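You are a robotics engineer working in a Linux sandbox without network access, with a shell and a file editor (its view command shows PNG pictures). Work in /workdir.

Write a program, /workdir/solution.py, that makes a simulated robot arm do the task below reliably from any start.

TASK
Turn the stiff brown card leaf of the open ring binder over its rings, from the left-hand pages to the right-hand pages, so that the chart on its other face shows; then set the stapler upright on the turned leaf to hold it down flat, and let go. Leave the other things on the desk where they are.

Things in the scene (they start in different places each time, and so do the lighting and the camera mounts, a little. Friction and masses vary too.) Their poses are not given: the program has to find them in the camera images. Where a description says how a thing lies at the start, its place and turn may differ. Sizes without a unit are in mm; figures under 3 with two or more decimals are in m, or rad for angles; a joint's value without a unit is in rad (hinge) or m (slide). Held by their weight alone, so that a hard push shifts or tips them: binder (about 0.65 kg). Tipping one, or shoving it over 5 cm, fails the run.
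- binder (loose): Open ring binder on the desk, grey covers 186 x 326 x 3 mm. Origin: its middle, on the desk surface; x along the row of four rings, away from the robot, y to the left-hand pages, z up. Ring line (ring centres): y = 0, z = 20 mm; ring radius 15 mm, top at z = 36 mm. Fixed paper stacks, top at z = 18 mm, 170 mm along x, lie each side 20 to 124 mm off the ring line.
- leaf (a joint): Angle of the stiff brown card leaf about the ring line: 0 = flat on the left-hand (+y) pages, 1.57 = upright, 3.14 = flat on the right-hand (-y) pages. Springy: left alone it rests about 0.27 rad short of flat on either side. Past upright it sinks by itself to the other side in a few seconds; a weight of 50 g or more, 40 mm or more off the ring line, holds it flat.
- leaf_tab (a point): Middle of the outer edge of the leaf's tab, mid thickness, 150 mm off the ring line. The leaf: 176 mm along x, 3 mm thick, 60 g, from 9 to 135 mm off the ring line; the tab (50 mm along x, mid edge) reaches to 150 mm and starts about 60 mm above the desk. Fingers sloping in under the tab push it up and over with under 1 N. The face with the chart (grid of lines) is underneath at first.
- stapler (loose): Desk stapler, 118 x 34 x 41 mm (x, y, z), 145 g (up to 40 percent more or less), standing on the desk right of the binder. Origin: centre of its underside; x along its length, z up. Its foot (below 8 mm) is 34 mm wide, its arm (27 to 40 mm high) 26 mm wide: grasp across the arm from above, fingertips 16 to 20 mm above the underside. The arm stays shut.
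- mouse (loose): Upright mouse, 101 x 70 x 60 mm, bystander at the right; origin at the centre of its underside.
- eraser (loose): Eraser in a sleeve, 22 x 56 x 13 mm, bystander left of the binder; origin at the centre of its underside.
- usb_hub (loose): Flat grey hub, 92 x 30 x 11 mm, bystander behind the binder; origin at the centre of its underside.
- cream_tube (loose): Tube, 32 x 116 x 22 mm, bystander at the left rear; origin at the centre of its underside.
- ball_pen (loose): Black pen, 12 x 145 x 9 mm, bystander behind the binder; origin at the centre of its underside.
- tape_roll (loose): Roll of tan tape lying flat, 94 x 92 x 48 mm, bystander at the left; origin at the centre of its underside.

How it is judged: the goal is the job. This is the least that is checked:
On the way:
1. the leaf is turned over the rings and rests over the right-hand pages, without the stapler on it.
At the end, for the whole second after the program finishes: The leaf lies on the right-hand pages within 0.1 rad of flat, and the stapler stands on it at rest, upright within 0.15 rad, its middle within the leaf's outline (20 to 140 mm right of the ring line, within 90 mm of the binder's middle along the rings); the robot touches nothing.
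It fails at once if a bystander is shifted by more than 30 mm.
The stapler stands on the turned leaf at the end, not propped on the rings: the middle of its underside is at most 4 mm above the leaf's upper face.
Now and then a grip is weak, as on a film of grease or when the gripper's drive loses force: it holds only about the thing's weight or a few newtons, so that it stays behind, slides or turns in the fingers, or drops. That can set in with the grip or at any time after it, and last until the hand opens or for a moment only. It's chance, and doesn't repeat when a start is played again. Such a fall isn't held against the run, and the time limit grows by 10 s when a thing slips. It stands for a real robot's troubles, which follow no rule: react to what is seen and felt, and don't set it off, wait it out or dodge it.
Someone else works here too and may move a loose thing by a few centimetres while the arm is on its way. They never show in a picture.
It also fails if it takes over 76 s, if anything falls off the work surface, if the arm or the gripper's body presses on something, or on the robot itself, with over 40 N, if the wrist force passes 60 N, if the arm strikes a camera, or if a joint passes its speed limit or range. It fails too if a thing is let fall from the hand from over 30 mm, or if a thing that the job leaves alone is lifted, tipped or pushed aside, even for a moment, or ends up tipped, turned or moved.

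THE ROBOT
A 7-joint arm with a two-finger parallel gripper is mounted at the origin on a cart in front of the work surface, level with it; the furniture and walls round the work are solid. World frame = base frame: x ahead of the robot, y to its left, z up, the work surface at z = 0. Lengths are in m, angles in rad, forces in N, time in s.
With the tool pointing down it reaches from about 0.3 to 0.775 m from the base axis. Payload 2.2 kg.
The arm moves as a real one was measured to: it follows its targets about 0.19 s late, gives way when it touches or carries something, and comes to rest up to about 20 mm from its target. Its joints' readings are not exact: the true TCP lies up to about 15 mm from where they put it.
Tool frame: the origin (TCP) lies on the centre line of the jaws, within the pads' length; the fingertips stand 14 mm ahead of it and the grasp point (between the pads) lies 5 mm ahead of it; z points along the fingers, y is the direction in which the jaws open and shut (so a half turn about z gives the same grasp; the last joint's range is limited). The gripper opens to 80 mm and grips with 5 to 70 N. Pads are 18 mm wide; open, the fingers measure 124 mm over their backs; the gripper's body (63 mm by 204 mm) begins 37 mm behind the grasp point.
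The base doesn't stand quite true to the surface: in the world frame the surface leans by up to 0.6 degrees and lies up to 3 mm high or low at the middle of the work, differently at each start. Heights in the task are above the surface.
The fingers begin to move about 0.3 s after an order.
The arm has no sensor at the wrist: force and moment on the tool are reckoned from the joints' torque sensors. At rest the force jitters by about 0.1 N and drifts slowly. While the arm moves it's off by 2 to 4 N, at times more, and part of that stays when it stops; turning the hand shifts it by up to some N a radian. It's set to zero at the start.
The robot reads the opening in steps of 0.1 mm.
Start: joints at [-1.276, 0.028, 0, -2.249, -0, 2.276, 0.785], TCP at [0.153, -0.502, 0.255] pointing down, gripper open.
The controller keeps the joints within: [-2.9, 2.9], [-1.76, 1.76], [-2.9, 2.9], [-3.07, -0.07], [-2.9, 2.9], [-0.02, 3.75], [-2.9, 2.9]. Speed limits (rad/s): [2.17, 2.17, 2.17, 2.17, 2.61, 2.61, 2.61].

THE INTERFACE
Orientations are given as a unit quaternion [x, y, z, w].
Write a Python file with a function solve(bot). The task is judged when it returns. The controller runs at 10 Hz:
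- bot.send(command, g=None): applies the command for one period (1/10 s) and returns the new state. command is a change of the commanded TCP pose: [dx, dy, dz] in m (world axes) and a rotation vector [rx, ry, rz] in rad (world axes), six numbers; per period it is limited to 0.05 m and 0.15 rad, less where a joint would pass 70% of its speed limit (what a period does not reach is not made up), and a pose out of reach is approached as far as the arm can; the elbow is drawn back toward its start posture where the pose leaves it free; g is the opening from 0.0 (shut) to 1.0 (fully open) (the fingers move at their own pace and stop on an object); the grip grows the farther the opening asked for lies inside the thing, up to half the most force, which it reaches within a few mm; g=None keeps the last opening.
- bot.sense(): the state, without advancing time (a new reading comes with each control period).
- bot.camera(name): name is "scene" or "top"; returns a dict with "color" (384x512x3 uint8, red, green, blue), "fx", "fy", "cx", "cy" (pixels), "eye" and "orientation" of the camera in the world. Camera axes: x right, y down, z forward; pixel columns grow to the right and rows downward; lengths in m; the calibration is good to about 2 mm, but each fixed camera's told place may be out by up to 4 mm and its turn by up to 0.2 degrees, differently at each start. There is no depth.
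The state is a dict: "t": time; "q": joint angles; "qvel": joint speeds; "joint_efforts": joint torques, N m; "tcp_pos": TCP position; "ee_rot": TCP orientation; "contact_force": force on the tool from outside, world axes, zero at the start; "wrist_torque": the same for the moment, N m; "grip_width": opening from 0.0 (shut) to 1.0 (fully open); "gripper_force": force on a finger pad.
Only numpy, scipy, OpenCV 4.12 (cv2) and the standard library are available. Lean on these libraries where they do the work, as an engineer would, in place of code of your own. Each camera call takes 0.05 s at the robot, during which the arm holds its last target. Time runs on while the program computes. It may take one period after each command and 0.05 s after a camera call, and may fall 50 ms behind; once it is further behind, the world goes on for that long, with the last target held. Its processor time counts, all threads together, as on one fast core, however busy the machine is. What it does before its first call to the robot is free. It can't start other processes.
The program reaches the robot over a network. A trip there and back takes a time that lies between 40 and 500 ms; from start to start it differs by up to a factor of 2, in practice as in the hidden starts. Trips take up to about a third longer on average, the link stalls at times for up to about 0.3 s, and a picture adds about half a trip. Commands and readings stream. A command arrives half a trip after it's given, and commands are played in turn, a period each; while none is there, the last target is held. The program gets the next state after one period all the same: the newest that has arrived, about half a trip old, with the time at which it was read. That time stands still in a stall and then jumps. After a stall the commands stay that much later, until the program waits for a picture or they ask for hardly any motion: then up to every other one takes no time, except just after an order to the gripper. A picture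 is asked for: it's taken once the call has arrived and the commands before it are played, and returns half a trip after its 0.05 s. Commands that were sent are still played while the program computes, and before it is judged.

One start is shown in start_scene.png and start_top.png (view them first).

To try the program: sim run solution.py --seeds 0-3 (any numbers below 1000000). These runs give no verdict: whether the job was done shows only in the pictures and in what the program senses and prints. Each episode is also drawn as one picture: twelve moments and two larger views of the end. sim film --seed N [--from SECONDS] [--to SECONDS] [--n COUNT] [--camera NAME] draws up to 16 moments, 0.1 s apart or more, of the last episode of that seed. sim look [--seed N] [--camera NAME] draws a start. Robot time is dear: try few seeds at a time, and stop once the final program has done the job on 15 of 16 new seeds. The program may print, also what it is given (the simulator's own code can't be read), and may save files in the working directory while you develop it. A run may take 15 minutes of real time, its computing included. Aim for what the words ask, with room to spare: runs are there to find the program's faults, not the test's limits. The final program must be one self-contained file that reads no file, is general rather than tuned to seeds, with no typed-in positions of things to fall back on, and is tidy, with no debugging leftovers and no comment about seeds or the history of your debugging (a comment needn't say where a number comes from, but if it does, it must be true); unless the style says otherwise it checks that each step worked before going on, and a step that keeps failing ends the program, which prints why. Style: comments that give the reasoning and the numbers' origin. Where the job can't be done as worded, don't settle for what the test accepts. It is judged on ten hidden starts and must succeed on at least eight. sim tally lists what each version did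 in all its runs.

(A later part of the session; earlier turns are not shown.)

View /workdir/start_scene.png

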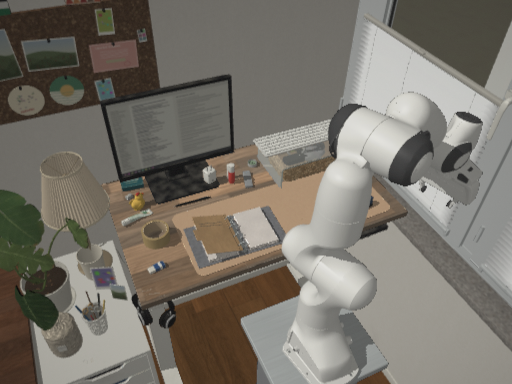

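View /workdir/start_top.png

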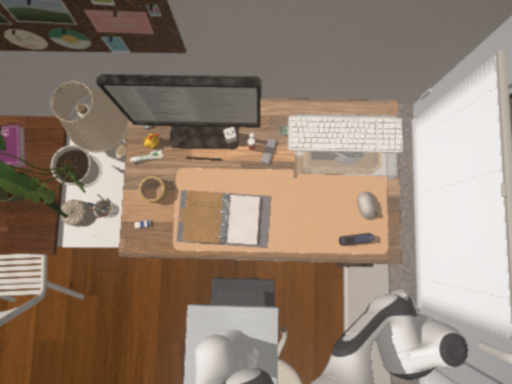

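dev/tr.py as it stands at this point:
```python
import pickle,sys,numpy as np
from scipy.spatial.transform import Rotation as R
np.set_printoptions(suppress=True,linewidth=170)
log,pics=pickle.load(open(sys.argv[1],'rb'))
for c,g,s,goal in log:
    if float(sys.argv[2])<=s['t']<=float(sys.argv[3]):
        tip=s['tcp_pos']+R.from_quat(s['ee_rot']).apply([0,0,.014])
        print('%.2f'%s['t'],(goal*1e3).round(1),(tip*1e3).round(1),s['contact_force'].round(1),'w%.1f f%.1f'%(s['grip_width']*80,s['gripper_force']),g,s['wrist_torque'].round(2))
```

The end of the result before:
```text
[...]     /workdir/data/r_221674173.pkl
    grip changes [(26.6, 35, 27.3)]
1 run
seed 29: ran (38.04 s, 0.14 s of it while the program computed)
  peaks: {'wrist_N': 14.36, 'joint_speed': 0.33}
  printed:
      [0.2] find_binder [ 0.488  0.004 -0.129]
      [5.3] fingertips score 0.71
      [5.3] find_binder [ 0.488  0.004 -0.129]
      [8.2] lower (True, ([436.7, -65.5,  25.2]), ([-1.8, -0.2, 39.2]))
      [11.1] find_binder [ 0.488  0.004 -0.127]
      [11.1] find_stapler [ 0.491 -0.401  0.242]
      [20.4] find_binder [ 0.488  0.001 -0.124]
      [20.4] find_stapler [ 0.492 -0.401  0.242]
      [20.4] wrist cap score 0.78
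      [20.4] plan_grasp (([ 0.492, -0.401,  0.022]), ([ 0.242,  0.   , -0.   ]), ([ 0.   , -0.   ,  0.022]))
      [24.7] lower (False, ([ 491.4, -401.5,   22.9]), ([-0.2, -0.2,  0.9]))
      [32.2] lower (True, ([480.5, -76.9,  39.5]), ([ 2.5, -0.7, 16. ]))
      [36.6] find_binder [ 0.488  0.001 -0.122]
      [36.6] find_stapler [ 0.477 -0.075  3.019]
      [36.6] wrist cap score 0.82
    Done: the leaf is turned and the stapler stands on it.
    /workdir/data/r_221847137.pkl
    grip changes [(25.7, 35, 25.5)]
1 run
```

```bash
cd /workdir; python3 dev/tr.py data/r_221526986.pkl 22 44 | awk 'NR%2==0'; sim film --seed 13 --from 29 --to 44 --n 12 --camera scene; ls -t pics | head -8
```

```text
22.15 [ 489.9 -323.1  111.4] [ 485.1 -316.8  114.5] [ 3.7 -1.4  1.4] w56.0 f0.0 None [0.05 0.24 0.21]
22.35 [ 495.8 -328.7  109. ] [ 491.5 -321.2  113.7] [ 2.3 -0.8  1.3] w56.0 f0.0 None [0.12 0.25 0.19]
22.52 [ 502.1 -334.7  106.5] [ 497.9 -327.2  111.7] [ 1.6 -0.7  1.1] w56.0 f0.0 None [0.16 0.22 0.16]
22.75 [ 508.4 -340.8  103.9] [ 505.  -334.4  108. ] [4.4 0.6 1. ] w56.0 f0.0 None [0.2  0.3  0.26]
22.95 [ 514.2 -346.4  101.5] [ 510.6 -340.3  104.2] [ 2.2 -0.8  0.1] w56.0 f0.0 None [0.3  0.31 0.32]
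23.07 [ 519.2 -351.2   99.4] [ 513.5 -343.5  101.8] [ 2.1 -0.3  0. ] w56.0 f0.0 None [0.3  0.38 0.27]
23.33 [ 523.  -354.8   97.9] [ 518.6 -350.6   95.6] [ 3.3 -0.6  0.9] w56.0 f0.0 None [0.14 0.6  0.48]
23.53 [ 525.1 -356.8   97.1] [ 519.7 -355.    91.7] [ 3.3 -0.5  1.1] w56.0 f0.0 None [0.01 0.69 0.48]
23.71 [ 526.3 -357.2   95.4] [ 519.  -357.7   90. ] [ 2.6 -0.7  0.2] w56.0 f0.0 None [0.08 0.74 0.43]
23.95 [ 532.  -358.    85.8] [ 521.1 -361.8   91. ] [ 0.7 -0.8  0.3] w56.0 f0.0 None [0.05 0.78 0.15]
24.15 [ 539.6 -359.2   72.9] [ 524.6 -362.5   91.3] [ 1.6 -0.3 -1. ] w56.0 f0.0 None [0.27 0.74 0.24]
24.34 [ 545.3 -360.    63.3] [ 530.3 -361.6   86.9] [ 2.7 -0.9  0.9] w56.0 f0.0 None [0.01 0.77 0.43]
24.55 [ 546.2 -360.1   61.8] [ 539.1 -360.7   75.2] [ 3.7 -0.7  1.5] w56.0 f0.0 None [-0.19  0.8   0.56]
24.74 [ 546.2 -360.1   61.8] [ 546.4 -359.3   65.5] [ 1.9 -0.7 -0.1] w56.0 f0.0 None [0.02 0.8  0.28]
24.93 [ 546.2 -360.1   61.8] [ 549.2 -359.    62.5] [ 1.7 -0.2 -0.9] w56.0 f0.0 None [0.17 0.78 0.24]
25.12 [ 546.2 -360.1   61.8] [ 549.7 -359.5   62.6] [ 2.1 -0.1 -0.2] w56.0 f0.0 None [0.1  0.79 0.32]
25.34 [ 546.2 -360.1   61.8] [ 549.8 -360.2   62.4] [ 2.2 -0.2  0.8] w56.0 f0.0 None [-0.05  0.81  0.33]
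25.54 [ 546.2 -360.1   61.8] [ 549.6 -360.9   62.1] [ 2.5 -0.6  0.9] w56.0 f0.0 None [-0.05  0.82  0.38]
25.75 [ 546.2 -360.1   61.8] [ 549.3 -361.7   61.8] [ 2.7 -0.4  1.4] w56.0 f0.0 None [-0.13  0.82  0.41]
25.95 [ 546.2 -360.1   61.8] [ 549.1 -362.3   61.4] [2.8 0.3 1.5] w56.0 f0.0 None [-0.14  0.83  0.41]
26.14 [ 546.2 -360.1   61.8] [ 549.  -362.7   61.2] [2.8 0.3 1.1] w56.0 f0.0 None [-0.06  0.82  0.43]
26.33 [ 546.2 -360.1   61.8] [ 549.  -362.9   61. ] [2.8 0.3 1.3] w56.0 f0.0 None [-0.11  0.83  0.39]
26.55 [ 546.2 -360.1   61.8] [ 549.1 -362.9   60.8] [2.7 0.4 1.5] w56.0 f0.0 None [-0.12  0.82  0.41]
26.74 [ 546.2 -360.1   61.8] [ 549.2 -362.8   60.6] [2.3 0.3 1.6] w56.0 f0.0 None [-0.13  0.83  0.31]
26.89 [ 546.2 -360.1   61.8] [ 549.  -362.4   60.3] [2.4 0.5 1.3] w56.0 f0.0 None [-0.1   0.83  0.35]
27.15 [ 549.3 -360.6   56.6] [ 548.5 -361.5   59.6] [2.8 0.9 1.8] w56.0 f0.0 None [-0.17  0.84  0.37]
27.35 [ 552.3 -361.    51.5] [ 548.1 -361.    58.8] [2.8 0.5 1.7] w56.0 f0.0 None [-0.14  0.85  0.41]
27.55 [ 555.4 -361.5   46.3] [ 548.  -359.8   56.5] [3.4 0.2 2.3] w56.0 f0.0 None [-0.23  0.84  0.5 ]
27.73 [ 558.4 -361.9   41.2] [ 548.2 -357.9   53.6] [3.1 0.  3.1] w56.0 f0.0 None [-0.34  0.85  0.46]
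27.95 [ 561.5 -362.4   36. ] [ 548.6 -355.8   48. ] [3.2 0.1 1.7] w56.0 f0.0 None [-0.15  0.83  0.5 ]
28.13 [ 563.5 -362.7   32.6] [ 550.9 -356.    43.6] [ 2.2 -0.7  2.4] w56.0 f0.0 None [-0.25  0.84  0.34]
28.35 [ 563.5 -362.7   32.6] [ 554.8 -357.3   38.2] [ 1.9 -0.9  1.5] w56.0 f0.0 None [-0.13  0.82  0.3 ]
28.53 [ 563.5 -362.7   32.6] [ 558.  -358.8   35. ] [ 1.4 -0.1  1.1] w56.0 f0.0 None [-0.08  0.83  0.21]
28.75 [ 563.5 -362.7   32.6] [ 560.4 -361.2   34.6] [ 3.  -1.2  1.7] w56.0 f0.0 None [-0.16  0.83  0.47]
28.95 [ 563.5 -362.7   32.6] [ 562. -363.   35.] [ 3.1 -1.1  0.9] w56.0 f0.0 None [-0.04  0.82  0.49]
29.14 [ 563.5 -362.7   32.6] [ 563.4 -364.1   34.8] [ 3.  -1.3  0.9] w56.0 f0.0 None [-0.04  0.82  0.47]
29.34 [ 563.5 -362.7   32.6] [ 564.5 -364.6   34.2] [ 3. -1.  0.] w56.0 f0.0 None [0.1  0.81 0.45]
29.52 [ 563.5 -362.7   32.6] [ 565.1 -364.6   33.6] [ 3.2 -0.6 -0.7] w56.0 f0.0 0.0 [0.19 0.8  0.49]
29.75 [ 563.5 -362.7   32.6] [ 565.4 -364.3   32.8] [ 3.5 -0.5 -0.6] w56.0 f0.0 0.0 [0.19 0.78 0.53]
29.95 [ 563.5 -362.7   32.6] [ 565.4 -364.    32.3] [ 3.5 -0.8 -0.4] w56.0 f0.0 0.0 [0.17 0.78 0.53]
30.14 [ 563.5 -362.7   32.6] [ 565.4 -364.    32.2] [ 3.5 -0.8 -0.5] w49.8 f0.0 0.0 [0.16 0.78 0.53]
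30.34 [ 563.5 -362.7   32.6] [ 565.3 -364.    32.2] [ 3.8 -0.5  2.2] w30.6 f1.3 0.0 [0.07 0.33 0.52]
30.55 [ 563.5 -362.7   32.6] [ 566.2 -364.5   32.7] [ 2.8 -0.1  1.9] w27.4 f35.0 0.0 [0.09 0.75 0.57]
30.75 [ 563.5 -362.7   32.6] [ 566.2 -364.5   32.7] [ 2.8 -0.1  2.4] w27.4 f35.0 None [0.07 0.7  0.56]
30.93 [ 563.5 -362.7   39.6] [ 566.2 -364.5   32.7] [ 2.9 -0.1  2.3] w27.4 f35.0 None [0.08 0.71 0.59]
31.14 [ 563.5 -362.7   56.7] [ 566.3 -364.6   32.7] [ 3.  -0.   2.1] w27.4 f35.0 None [0.09 0.71 0.59]
31.34 [ 563.5 -362.7   78.1] [ 566.4 -365.1   33.2] [ 3.4 -1.2 -1.2] w27.4 f35.0 None [0.02 1.02 0.56]
31.55 [ 563.5 -362.7   98. ] [ 569.8 -368.2   44. ] [ 1.8 -0.7 -1.5] w27.4 f35.0 None [0.01 1.05 0.3 ]
31.75 [ 563.5 -362.7  110.7] [ 575.7 -369.9   66.3] [ 3.7  0.1 -1.2] w27.4 f35.0 None [0.06 1.   0.51]
31.93 [ 563.3 -360.9  112.6] [ 576.7 -369.8   85.9] [2.4 0.3 0.5] w27.4 f35.0 None [-0.14  1.    0.35]
32.14 [ 561.8 -347.8  112.6] [ 573.8 -368.5  101.4] [ 3.4 -0.3 -0.5] w27.4 f35.0 None [0.04 0.97 0.49]
32.33 [ 559.1 -323.9  112.6] [ 568.6 -364.2  103.4] [ 4.  -0.4  0.2] w27.4 f35.0 None [-0.17  0.99  0.56]
32.52 [ 555.3 -291.3  112.6] [ 562.1 -351.1  100.5] [ 4.  -1.2 -0.4] w27.4 f35.0 None [-0.06  0.98  0.61]
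32.73 [ 550.9 -252.4  112.6] [ 557.7 -324.4   96.4] [ 2.4 -0.4 -0.1] w27.4 f35.0 None [-0.04  0.97  0.33]
32.92 [ 546.  -209.5  112.6] [ 554.2 -290.    94.3] [ 3.  -1.4  0.8] w27.4 f35.0 None [0.01 0.99 0.51]
33.14 [ 540.9 -164.9  112.6] [ 550.  -259.1   96.1] [ 3.2  0.  -1.3] w27.4 f35.0 None [0.44 0.8  0.44]
33.33 [ 535.9 -120.8  112.6] [ 544.8 -237.8   99.4] [ 2.7 -1.1 -0.3] w27.4 f35.0 None [0.38 0.82 0.41]
33.53 [531.2 -79.7 112.6] [ 536.8 -209.5  101.3] [ 2.5 -1.6 -1.8] w27.4 f35.0 None [0.65 0.61 0.42]
33.74 [527.  -43.6 112.6] [ 529.3 -177.4   97.4] [ 3.3 -0.6  0.1] w27.4 f35.0 None [0.45 0.76 0.32]
33.94 [523.8 -15.1 112.6] [ 524.8 -138.4   94.9] [ 2.2  0.6 -1.2] w27.4 f35.0 None [0.69 0.5  0.09]
34.14 [521.6   3.8 112.6] [519.8 -99.1  94.6] [1.7 0.8 0.4] w27.4 f35.0 None [ 0.6   0.65 -0.01]
34.34 [520.8  10.5 112.6] [516.1 -76.   96.5] [ 1.5 -0.6 -0.4] w27.4 f35.0 None [ 0.43  0.34 -0.17]
34.54 [520.8  10.5 106.6] [515.3 -61.5  97.4] [ 1.3 -1.  -0.5] w27.4 f35.0 None [ 0.5   0.29 -0.1 ]
34.75 [520.8  10.5  94.1] [515.6 -58.1  97.9] [ 1.7  0.5 -0.9] w27.4 f35.0 None [ 0.86  0.29 -0.05]
34.95 [520.8  10.5  83.8] [515.6 -56.2  96.4] [ 2.4 -0.9 -0.2] w27.4 f35.0 None [ 0.41  0.15 -0.22]
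35.14 [520.8  10.5  82.1] [515.3 -52.6  88.9] [ 2.6 -1.  -0.5] w27.4 f35.0 None [ 0.49  0.24 -0.15]
35.35 [520.8  10.5  82.1] [517.2 -47.5  81.8] [ 2.3 -1.7  0.4] w27.4 f35.0 None [ 0.56  0.46 -0.04]
35.54 [520.8  10.5  82.1] [518.8 -42.1  79.4] [ 1.1 -0.3  0.3] w27.4 f35.0 None [ 0.59  0.43 -0.29]
35.74 [520.8  10.5  82.1] [520.6 -35.9  79.1] [ 1.9 -0.5 -0.4] w27.4 f35.0 None [ 0.63  0.27 -0.23]
35.93 [520.8  10.5  82.1] [521.8 -30.8  78.9] [ 2.3 -2.5 -0.5] w27.4 f35.0 None [0.62 0.24 0.04]
36.14 [520.8  10.5  82.1] [522.7 -25.6  78.9] [ 2.8 -1.9 -0.5] w27.4 f35.0 None [ 0.56  0.18 -0.06]
36.31 [520.8  10.5  82.1] [523.  -21.4  79.1] [ 2.9 -1.5 -0.9] w27.4 f35.0 None [ 0.55  0.11 -0.11]
36.55 [520.8  10.5  82.1] [523.  -14.7  79.4] [ 2.7 -1.8 -1.6] w27.4 f35.0 None [ 0.54 -0.05 -0.07]
36.75 [520.8  10.5  82.1] [522.7  -9.   79.8] [ 0.8 -1.9 -0.3] w27.4 f35.0 None [ 0.54  0.14 -0.02]
36.93 [520.8  10.5  82.1] [522.5  -4.3  80.1] [ 1.6 -0.9 -1.4] w27.4 f35.0 None [ 0.58 -0.05 -0.14]
37.15 [520.8  10.5  82.1] [522.   -0.6  80.1] [ 1.  -1.8 -0.5] w27.4 f35.0 None [ 0.53  0.1  -0.05]
37.35 [520.8  10.5  82.1] [521.6   4.8  80.3] [ 1.  -1.6 -0.6] w27.4 f35.0 None [ 0.55  0.06 -0.06]
37.55 [520.8  10.5  82.1] [521.1   9.9  80.4] [ 1.9 -0.8 -0.4] w27.4 f35.0 None [ 0.58  0.09 -0.18]
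37.75 [520.8  10.5  76.1] [520.8  13.2  80.6] [ 0.9 -1.  -1.4] w27.4 f35.0 None [ 0.53 -0.07 -0.14]
37.94 [520.8  10.5  70.1] [520.6  15.2  80. ] [ 0.8 -1.  -1.4] w27.4 f35.0 None [ 0.51 -0.12 -0.14]
38.14 [520.8  10.5  64.1] [519.9  15.9  75.5] [ 1.7 -0.8 -0.6] w27.4 f35.0 None [ 0.6  -0.02 -0.13]
38.35 [520.8  10.5  58.1] [519.1  15.9  69.5] [ 2.7 -0.9 -1.8] w27.4 f35.0 None [ 0.65 -0.23 -0.07]
38.54 [520.8  10.5  52.1] [518.7  15.6  64.7] [ 3.5 -0.3  0.4] w27.4 f35.0 None [ 0.78  0.08 -0.12]
38.74 [520.8  10.5  46.1] [517.9  15.3  59.8] [ 3.1  0.2 -0.3] w27.4 f35.0 None [ 0.89  0.02 -0.12]
38.95 [520.8  10.5  40.1] [517.5  15.   54.9] [ 2.6  0.3 -0.3] w27.4 f35.0 None [ 0.94  0.05 -0.09]
39.14 [520.8  10.5  34.1] [517.4  14.6  50.5] [ 2.2 -0.4 -0.3] w27.4 f35.0 None [0.98 0.05 0.01]
39.34 [520.8  10.5  34.1] [517.5  13.8  46.3] [2.2 0.4 0. ] w27.4 f35.0 None [ 0.97  0.11 -0.11]
39.55 [520.8  10.5  34.1] [517.9  12.6  42.7] [ 1.9  0.3 -0.4] w27.4 f35.0 None [ 0.98  0.06 -0.09]
39.75 [520.8  10.5  34.1] [519.1  11.3  41.3] [ 0.7  0.4 -0.9] w27.4 f35.0 None [ 0.96 -0.03 -0.08]
39.95 [520.8  10.5  34.1] [520.4  10.2  40.3] [ 1.5  0.7 -1.2] w27.4 f35.0 None [ 0.96 -0.05 -0.14]
40.12 [520.8  10.5  34.1] [521.1   9.6  39.2] [ 1.9  0.9 -1.1] w27.4 f35.0 None [ 0.95 -0.05 -0.18]
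40.33 [520.8  10.5  34.1] [521.6   9.1  37.9] [1.8 0.1 0.4] w27.4 f35.6 None [ 0.83  0.08 -0.12]
40.54 [520.8  10.5  34.1] [522.3   8.6  36.9] [ 1.2 -0.7  2.3] w27.4 f36.2 None [ 0.65  0.21 -0.09]
40.75 [522.3   8.6  36.9] [523.1   8.1  36.4] [ 0.2 -0.1  6.4] w27.4 f36.3 None [ 0.25  0.57 -0.28]
40.92 [522.3   8.6  30.9] [524.1   8.   36.3] [-0.7  0.5  8.7] w27.3 f36.5 None [ 0.05  0.77 -0.43]
41.15 [522.3   8.6  24.9] [525.7   7.5  36.3] [-0.7  1.7  8.8] w27.4 f35.8 None [ 0.1   0.68 -0.53]
41.34 [522.3   8.6  18.9] [526.6   7.2  36.1] [-2.2  0.9 12.8] w27.4 f35.5 None [-0.31  0.92 -0.51]
41.55 [526.3   7.3  36.2] [526.7   7.   36. ] [-3.   0.8 17.1] w27.4 f35.3 0.7 [-0.74  1.22 -0.62]
41.74 [526.3   7.3  36.2] [527.5   7.   36.3] [-0.3  0.4  5.7] w27.4 f35.4 0.7 [ 0.29  0.45 -0.32]
41.94 [526.3   7.3  36.2] [529.6   6.5  36.3] [-0.4  1.8  6.7] w27.4 f35.1 0.7 [ 0.26  0.49 -0.51]
42.14 [526.3   7.3  36.2] [531.4   1.6  39. ] [ 0.6 -0.5 11. ] w42.9 f4.0 0.7 [-0.65  0.7  -0.66]
42.35 [526.3   7.3  36.2] [533.3  -2.1  42.2] [ 0.3 -2.3 10.9] w55.6 f4.4 0.7 [-0.71  0.56 -0.39]
42.55 [526.3   7.3  36.2] [533.4  -2.2  42.2] [ 0.1 -3.1 11. ] w55.9 f4.6 0.7 [-0.8   0.54 -0.31]
42.75 [526.5   8.9  39. ] [533.4  -2.2  42.2] [ 0. -3. 11.] w55.9 f4.6 None [-0.79  0.56 -0.33]
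42.94 [527.9  19.6  56.9] [533.4  -2.2  42.2] [ 0.3 -3.2 10.9] w55.9 f4.6 None [-0.82  0.55 -0.32]
43.15 [530.   34.9  82.7] [533.5   1.4  42.9] [ 1.7 -4.3  4.2] w55.9 f2.5 None [-0.24  0.02  0.03]
43.34 [531.8  48.7 105.9] [532.1  17.1  46.1] [ 1.8 -2.5 -1. ] w56.0 f0.9 None [ 0.42 -0.07  0.03]
43.54 [532.6  54.7 116. ] [533.9  36.7  65.8] [ 2.2 -0.1 -0.6] w56.0 f0.7 0.7 [ 0.51 -0.1  -0.23]
43.75 [525.5  43.6 116.8] [536.7  52.2  92.9] [3.5 0.2 1.5] w56.0 f0.7 0.7 [ 0.48  0.04 -0.23]
43.94 [506.3  13.5 119.1] [537.3  57.3 104.7] [ 2.1 -0.4  1. ] w56.0 f0.2 0.7 [ 0.72  0.07 -0.02]
picture: /workdir/pics/part_1_13.png
part_1_13.png
film_28_29.png
film_27_24.png
film_26_13.png
film_25_4.png
v.png
film_24_1.png
film_23_11.png
```

View /workdir/pics/film_26_13.png

```bash
cd /workdir; python3 - <<'E'
import pickle,numpy as np
np.set_printoptions(suppress=True,linewidth=170,precision=2)
log,pics=pickle.load(open('data/r_221526986.pkl','rb'))
for c,g,s,goal in log[::3]:
    if 21<s['t']<35 or 43<s['t']: print('%.1f'%s['t'],s['q'],s['qvel'],(goal*1e3).round(),(s['tcp_pos']*1e3).round())
E
```

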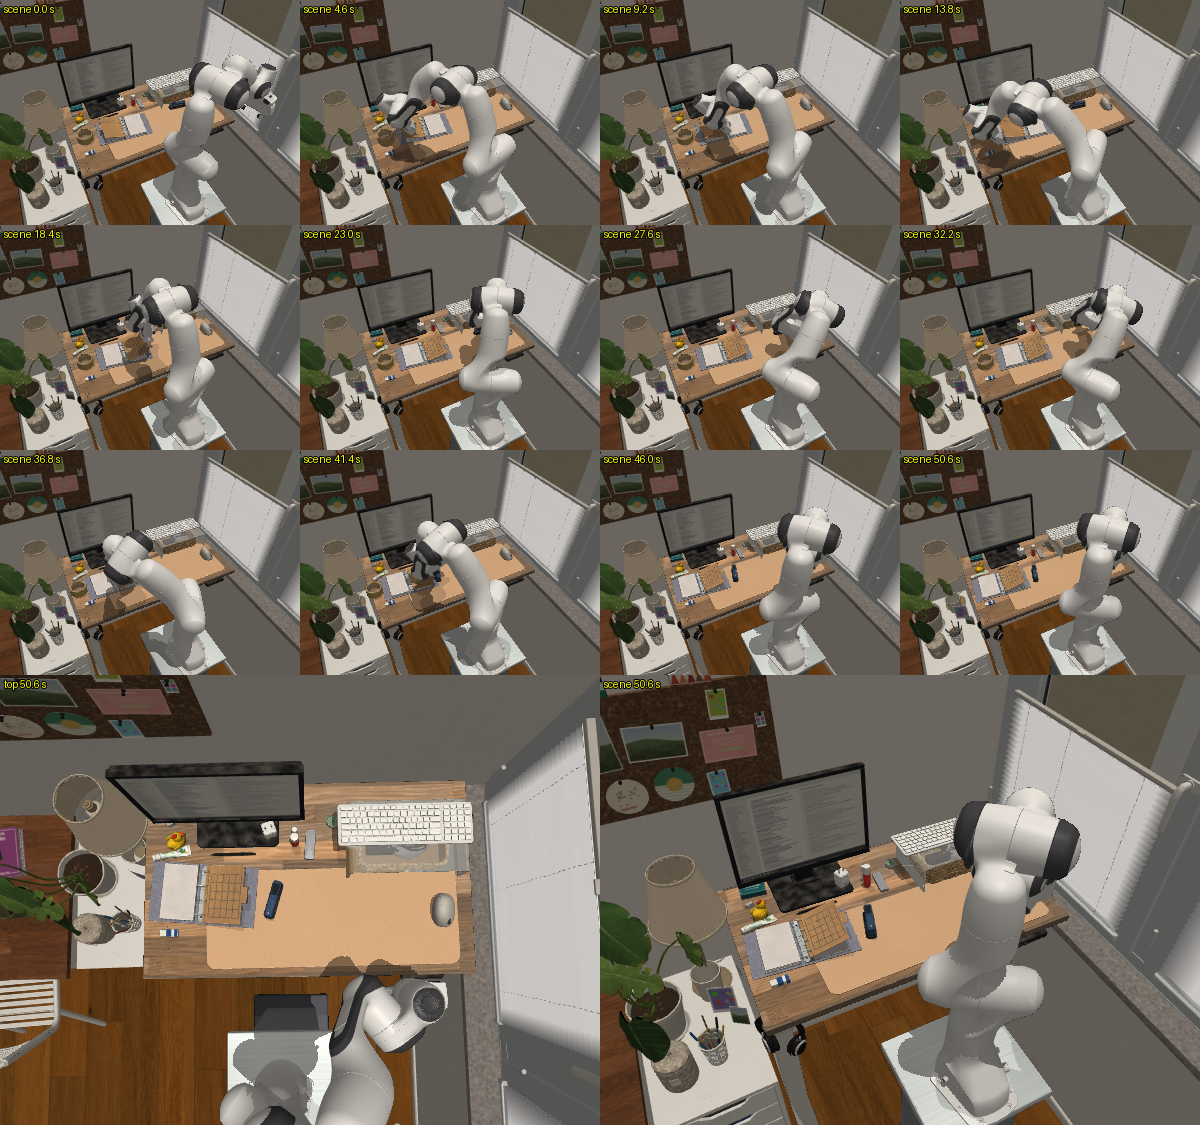

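```text
21.4 [-0.38  0.39 -0.2  -2.13  0.13  2.51  0.11] [-0.01  0.    0.01 -0.   -0.    0.    0.  ] [ 479. -312.  116.] [ 481. -314.  128.]
21.5 [-0.38  0.39 -0.2  -2.13  0.13  2.51  0.11] [ 0. -0.  0.  0.  0.  0.  0.] [ 481. -315.  115.] [ 481. -314.  128.]
22.0 [-0.39  0.39 -0.18 -2.13  0.09  2.52  0.11] [-0.03  0.    0.04 -0.   -0.21  0.09  0.  ] [ 487. -321.  112.] [ 483. -315.  128.]
22.4 [-0.4   0.4  -0.17 -2.13  0.    2.58  0.05] [-0.05  0.06  0.06  0.   -0.31  0.29 -0.4 ] [ 496. -329.  109.] [ 491. -320.  128.]
22.6 [-0.42  0.41 -0.15 -2.14 -0.08  2.69 -0.08] [-0.12  0.05  0.09 -0.1  -0.28  0.51 -0.64] [ 505. -338.  105.] [ 500. -328.  124.]
22.9 [-0.5   0.44 -0.08 -2.18 -0.14  2.89 -0.36] [-0.42  0.08  0.35 -0.12 -0.07  0.62 -0.99] [ 514. -346.  101.] [ 508. -337.  118.]
23.2 [-0.69  0.47  0.08 -2.21 -0.14  3.05 -0.66] [-0.87  0.16  0.78 -0.04 -0.03  0.46 -1.11] [ 521. -353.   99.] [ 513. -345.  111.]
23.5 [-0.98  0.54  0.33 -2.21 -0.18  3.14 -0.96] [-0.93  0.24  0.81 -0.   -0.2   0.17 -0.83] [ 525. -357.   97.] [ 514. -353.  104.]
23.7 [-1.12  0.58  0.46 -2.21 -0.21  3.16 -1.09] [-0.68  0.22  0.59  0.02 -0.15  0.04 -0.61] [ 529. -358.   91.] [ 513. -356.  102.]
24.1 [-1.24  0.63  0.57 -2.19 -0.23  3.16 -1.22] [ 0.    0.06  0.02  0.06  0.    0.   -0.05] [ 540. -359.   73.] [ 518. -362.  103.]
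24.4 [-1.21  0.67  0.55 -2.15 -0.23  3.16 -1.23] [ 0.19  0.18 -0.13  0.16  0.06  0.04 -0.05] [ 546. -360.   62.] [ 527. -360.   94.]
24.7 [-1.16  0.72  0.52 -2.11 -0.2   3.18 -1.25] [ 0.11  0.11 -0.06  0.09  0.07  0.05 -0.07] [ 546. -360.   62.] [ 539. -358.   78.]
25.1 [-1.15  0.73  0.51 -2.1  -0.19  3.19 -1.27] [ 0.01  0.   -0.01 -0.    0.06  0.03 -0.06] [ 546. -360.   62.] [ 542. -358.   75.]
25.3 [-1.14  0.73  0.51 -2.1  -0.17  3.2  -1.28] [ 0.02 -0.   -0.02 -0.    0.05  0.02 -0.05] [ 546. -360.   62.] [ 543. -359.   74.]
25.6 [-1.14  0.73  0.5  -2.1  -0.16  3.2  -1.3 ] [ 0.01  0.   -0.01  0.    0.05  0.01 -0.05] [ 546. -360.   62.] [ 542. -360.   74.]
25.9 [-1.13  0.73  0.5  -2.1  -0.14  3.2  -1.31] [ 0.01 -0.   -0.01 -0.    0.04  0.01 -0.04] [ 546. -360.   62.] [ 542. -361.   73.]
26.2 [-1.13  0.73  0.5  -2.1  -0.13  3.21 -1.32] [ 0.01 -0.   -0.01  0.    0.04  0.01 -0.03] [ 546. -360.   62.] [ 542. -362.   73.]
26.6 [-1.13  0.73  0.5  -2.1  -0.12  3.21 -1.33] [ 0.01  0.   -0.01 -0.    0.03  0.   -0.03] [ 546. -360.   62.] [ 542. -362.   73.]
26.8 [-1.12  0.73  0.49 -2.1  -0.11  3.21 -1.34] [ 0.01  0.   -0.   -0.01  0.03  0.01 -0.02] [ 546. -360.   62.] [ 542. -362.   72.]
27.1 [-1.12  0.73  0.49 -2.11 -0.11  3.22 -1.35] [ 0.01  0.    0.   -0.01  0.03  0.01 -0.02] [ 549. -361.   57.] [ 541. -361.   72.]
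27.4 [-1.11  0.73  0.49 -2.11 -0.1   3.22 -1.35] [ 0.07 -0.   -0.06  0.    0.03  0.01 -0.  ] [ 554. -361.   49.] [ 541. -360.   70.]
27.7 [-1.09  0.73  0.47 -2.11 -0.09  3.22 -1.35] [ 0.07  0.03 -0.05 -0.    0.03  0.03 -0.  ] [ 558. -362.   41.] [ 541. -357.   66.]
28.0 [-1.07  0.75  0.46 -2.1  -0.08  3.23 -1.35] [ 0.06  0.07 -0.04  0.07  0.01  0.01 -0.01] [ 563. -363.   33.] [ 543. -355.   58.]
28.4 [-1.05  0.77  0.44 -2.07 -0.08  3.23 -1.36] [ 0.05  0.09 -0.04  0.1   0.01  0.   -0.01] [ 564. -363.   33.] [ 548. -356.   50.]
28.6 [-1.05  0.79  0.44 -2.05 -0.08  3.23 -1.36] [ 0.01  0.03 -0.    0.05  0.01 -0.   -0.02] [ 564. -363.   33.] [ 552. -359.   47.]
28.9 [-1.05  0.8   0.44 -2.04 -0.07  3.23 -1.37] [ 0.01  0.02 -0.    0.04  0.01 -0.   -0.01] [ 564. -363.   33.] [ 555. -362.   47.]
29.2 [-1.04  0.8   0.44 -2.03 -0.07  3.23 -1.37] [ 0.01  0.02 -0.    0.02  0.01  0.   -0.01] [ 564. -363.   33.] [ 557. -363.   47.]
29.5 [-1.04  0.81  0.44 -2.02 -0.06  3.23 -1.37] [ 0.    0.01 -0.    0.01  0.01  0.   -0.01] [ 564. -363.   33.] [ 558. -364.   46.]
29.8 [-1.04  0.81  0.44 -2.02 -0.06  3.23 -1.38] [ 0.    0.01 -0.   -0.    0.01 -0.   -0.01] [ 564. -363.   33.] [ 558. -363.   45.]
30.1 [-1.04  0.81  0.44 -2.02 -0.06  3.23 -1.38] [ 0.   -0.   -0.   -0.    0.01  0.   -0.01] [ 564. -363.   33.] [ 558. -363.   44.]
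30.4 [-1.04  0.81  0.44 -2.02 -0.05  3.23 -1.38] [ 0.    0.    0.    0.    0.01 -0.   -0.01] [ 564. -363.   33.] [ 559. -363.   45.]
30.8 [-1.04  0.81  0.44 -2.02 -0.05  3.23 -1.38] [ 0.    0.    0.    0.    0.01  0.   -0.01] [ 564. -363.   33.] [ 559. -363.   45.]
31.0 [-1.04  0.81  0.44 -2.02 -0.05  3.23 -1.39] [ 0.   -0.    0.   -0.    0.01  0.   -0.01] [ 564. -363.   47.] [ 559. -363.   45.]
31.3 [-1.04  0.81  0.44 -2.02 -0.05  3.23 -1.39] [ 0.   -0.02 -0.   -0.    0.02 -0.   -0.  ] [ 564. -363.   78.] [ 559. -364.   45.]
31.6 [-1.04  0.78  0.45 -2.02 -0.03  3.22 -1.39] [-0.01 -0.22  0.06 -0.01  0.08 -0.15 -0.  ] [ 564. -363.  106.] [ 565. -368.   65.]
31.9 [-1.05  0.7   0.47 -2.04 -0.01  3.17 -1.39] [-0.09 -0.24  0.09 -0.1   0.06 -0.16  0.  ] [ 563. -361.  113.] [ 569. -369.   98.]
32.2 [-1.07  0.65  0.49 -2.07  0.01  3.14 -1.39] [-0.   -0.1   0.   -0.12  0.08 -0.    0.  ] [ 561. -337.  113.] [ 564. -366.  116.]
32.5 [-1.04  0.61  0.47 -2.12  0.05  3.16 -1.37] [ 0.44 -0.21 -0.32 -0.28  0.24  0.25  0.34] [ 555. -291.  113.] [ 555. -350.  113.]
32.9 [-0.72  0.53  0.24 -2.24  0.19  3.26 -1.17] [ 1.45 -0.27 -1.04 -0.33  0.61  0.25  0.65] [ 548. -231.  113.] [ 549. -300.  107.]
33.1 [-0.27  0.48 -0.09 -2.31  0.38  3.29 -1.01] [ 1.51 -0.06 -1.13 -0.18  0.68  0.    0.46] [ 541. -165.  113.] [ 544. -256.  108.]
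33.5 [ 0.19  0.48 -0.43 -2.36  0.57  3.27 -0.86] [ 1.5   0.11 -1.11 -0.15  0.55 -0.28  0.58] [ 533. -100.  113.] [ 535. -217.  114.]
33.7 [ 0.62  0.56 -0.75 -2.39  0.7   3.14 -0.63] [ 1.47  0.46 -1.06 -0.05  0.28 -0.64  1.06] [527. -44. 113.] [ 525. -172.  110.]
34.0 [ 1.01  0.72 -1.01 -2.4   0.72  2.92 -0.23] [ 1.02  0.48 -0.57  0.    0.   -0.67  1.31] [523.  -4. 113.] [ 520. -112.  107.]
34.3 [ 1.21  0.82 -1.12 -2.39  0.66  2.75  0.11] [ 0.34  0.19 -0.19  0.09 -0.28 -0.44  0.9 ] [521.  11. 113.] [514. -70. 109.]
34.6 [ 1.26  0.84 -1.14 -2.37  0.58  2.68  0.31] [ 0.01  0.    0.    0.03 -0.27 -0.06  0.38] [521.  11. 101.] [514. -52. 110.]
35.0 [ 1.26  0.84 -1.14 -2.36  0.5   2.68  0.39] [-0.04  0.    0.08  0.02 -0.23  0.    0.27] [521.  11.  84.] [515. -49. 108.]
43.0 [ 0.58  0.58 -0.46 -2.15 -0.45  2.48  1.47] [-0.02 -0.01  0.04  0.01 -0.02 -0.03  0.03] [529.  27.  69.] [534.   5.  54.]
43.3 [ 0.58  0.57 -0.42 -2.14 -0.45  2.44  1.49] [ 0.01 -0.12  0.17  0.07  0.   -0.27  0.07] [532.  49. 106.] [533.  24.  58.]
43.6 [ 0.6   0.5  -0.39 -2.12 -0.45  2.34  1.5 ] [ 0.06 -0.28  0.08  0.07  0.   -0.34 -0.  ] [531.  52. 116.] [536.  52.  90.]
43.9 [ 0.6   0.45 -0.37 -2.11 -0.45  2.28  1.5 ] [-0.   -0.05  0.   -0.    0.   -0.02  0.  ] [506.  14. 119.] [538.  64. 117.]
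44.2 [ 0.57  0.41 -0.38 -2.17 -0.47  2.31  1.5 ] [-0.24 -0.29 -0.06 -0.47 -0.19  0.34 -0.01] [461. -57. 124.] [525.  44. 116.]
44.5 [ 0.47  0.28 -0.42 -2.35 -0.53  2.45  1.42] [-0.48 -0.52 -0.22 -0.7  -0.2   0.56 -0.5 ] [ 406. -143.  131.] [491. -26. 121.]
44.9 [ 0.28  0.12 -0.5  -2.55 -0.56  2.61  1.18] [-0.68 -0.48 -0.28 -0.55 -0.    0.45 -1.06] [ 351. -230.  138.] [ 434. -121.  130.]
45.1 [ 0.09  0.01 -0.59 -2.66 -0.45  2.7   0.78] [-0.59 -0.26 -0.3  -0.2   0.74  0.1  -1.65] [ 306. -300.  143.] [ 372. -208.  139.]
45.4 [-0.06 -0.02 -0.66 -2.68 -0.21  2.7   0.3 ] [-0.42 -0.01 -0.18  0.02  0.77  0.   -1.38] [ 282. -338.  146.] [ 319. -279.  147.]
45.7 [-0.17 -0.02 -0.68 -2.65 -0.04  2.66  0.01] [-0.28  0.01 -0.    0.13  0.29 -0.18 -0.57] [ 280. -341.  146.] [ 285. -322.  153.]
46.0 [-0.24 -0.02 -0.64 -2.63 -0.01  2.64 -0.05] [-0.19  0.02  0.23  0.    0.02  0.    0.  ] [ 280. -341.  146.] [ 278. -333.  156.]
46.8 [-0.34 -0.01 -0.53 -2.62 -0.01  2.63 -0.06] [-0.07  0.02  0.12  0.   -0.    0.    0.  ] [ 281. -332.  141.] [ 281. -332.  156.]
47.1 [-0.38 -0.   -0.48 -2.62 -0.01  2.63 -0.06] [-0.16  0.01  0.16 -0.    0.    0.    0.  ] [ 280. -339.  145.] [ 284. -328.  153.]
47.4 [-0.43 -0.   -0.44 -2.62 -0.01  2.62 -0.06] [-0.18  0.    0.13  0.04 -0.   -0.03 -0.05] [ 280. -341.  146.] [ 280. -333.  154.]
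47.9 [-0.51 -0.   -0.37 -2.61 -0.01  2.61 -0.07] [-0.04 -0.    0.04  0.   -0.   -0.   -0.  ] [ 280. -341.  146.] [ 279. -335.  155.]
48.2 [-0.52 -0.   -0.35 -2.61 -0.01  2.61 -0.07] [-0.07  0.02  0.11  0.    0.01  0.    0.  ] [ 279. -336.  141.] [ 280. -334.  155.]
48.5 [-0.55 -0.   -0.32 -2.61 -0.01  2.61 -0.07] [-0.11  0.    0.1   0.    0.   -0.   -0.01] [ 280. -341.  146.] [ 281. -334.  154.]
49.1 [-0.59 -0.   -0.29 -2.61 -0.01  2.61 -0.08] [-0.03  0.    0.05  0.    0.01  0.   -0.  ] [ 279. -336.  141.] [ 279. -337.  155.]
```

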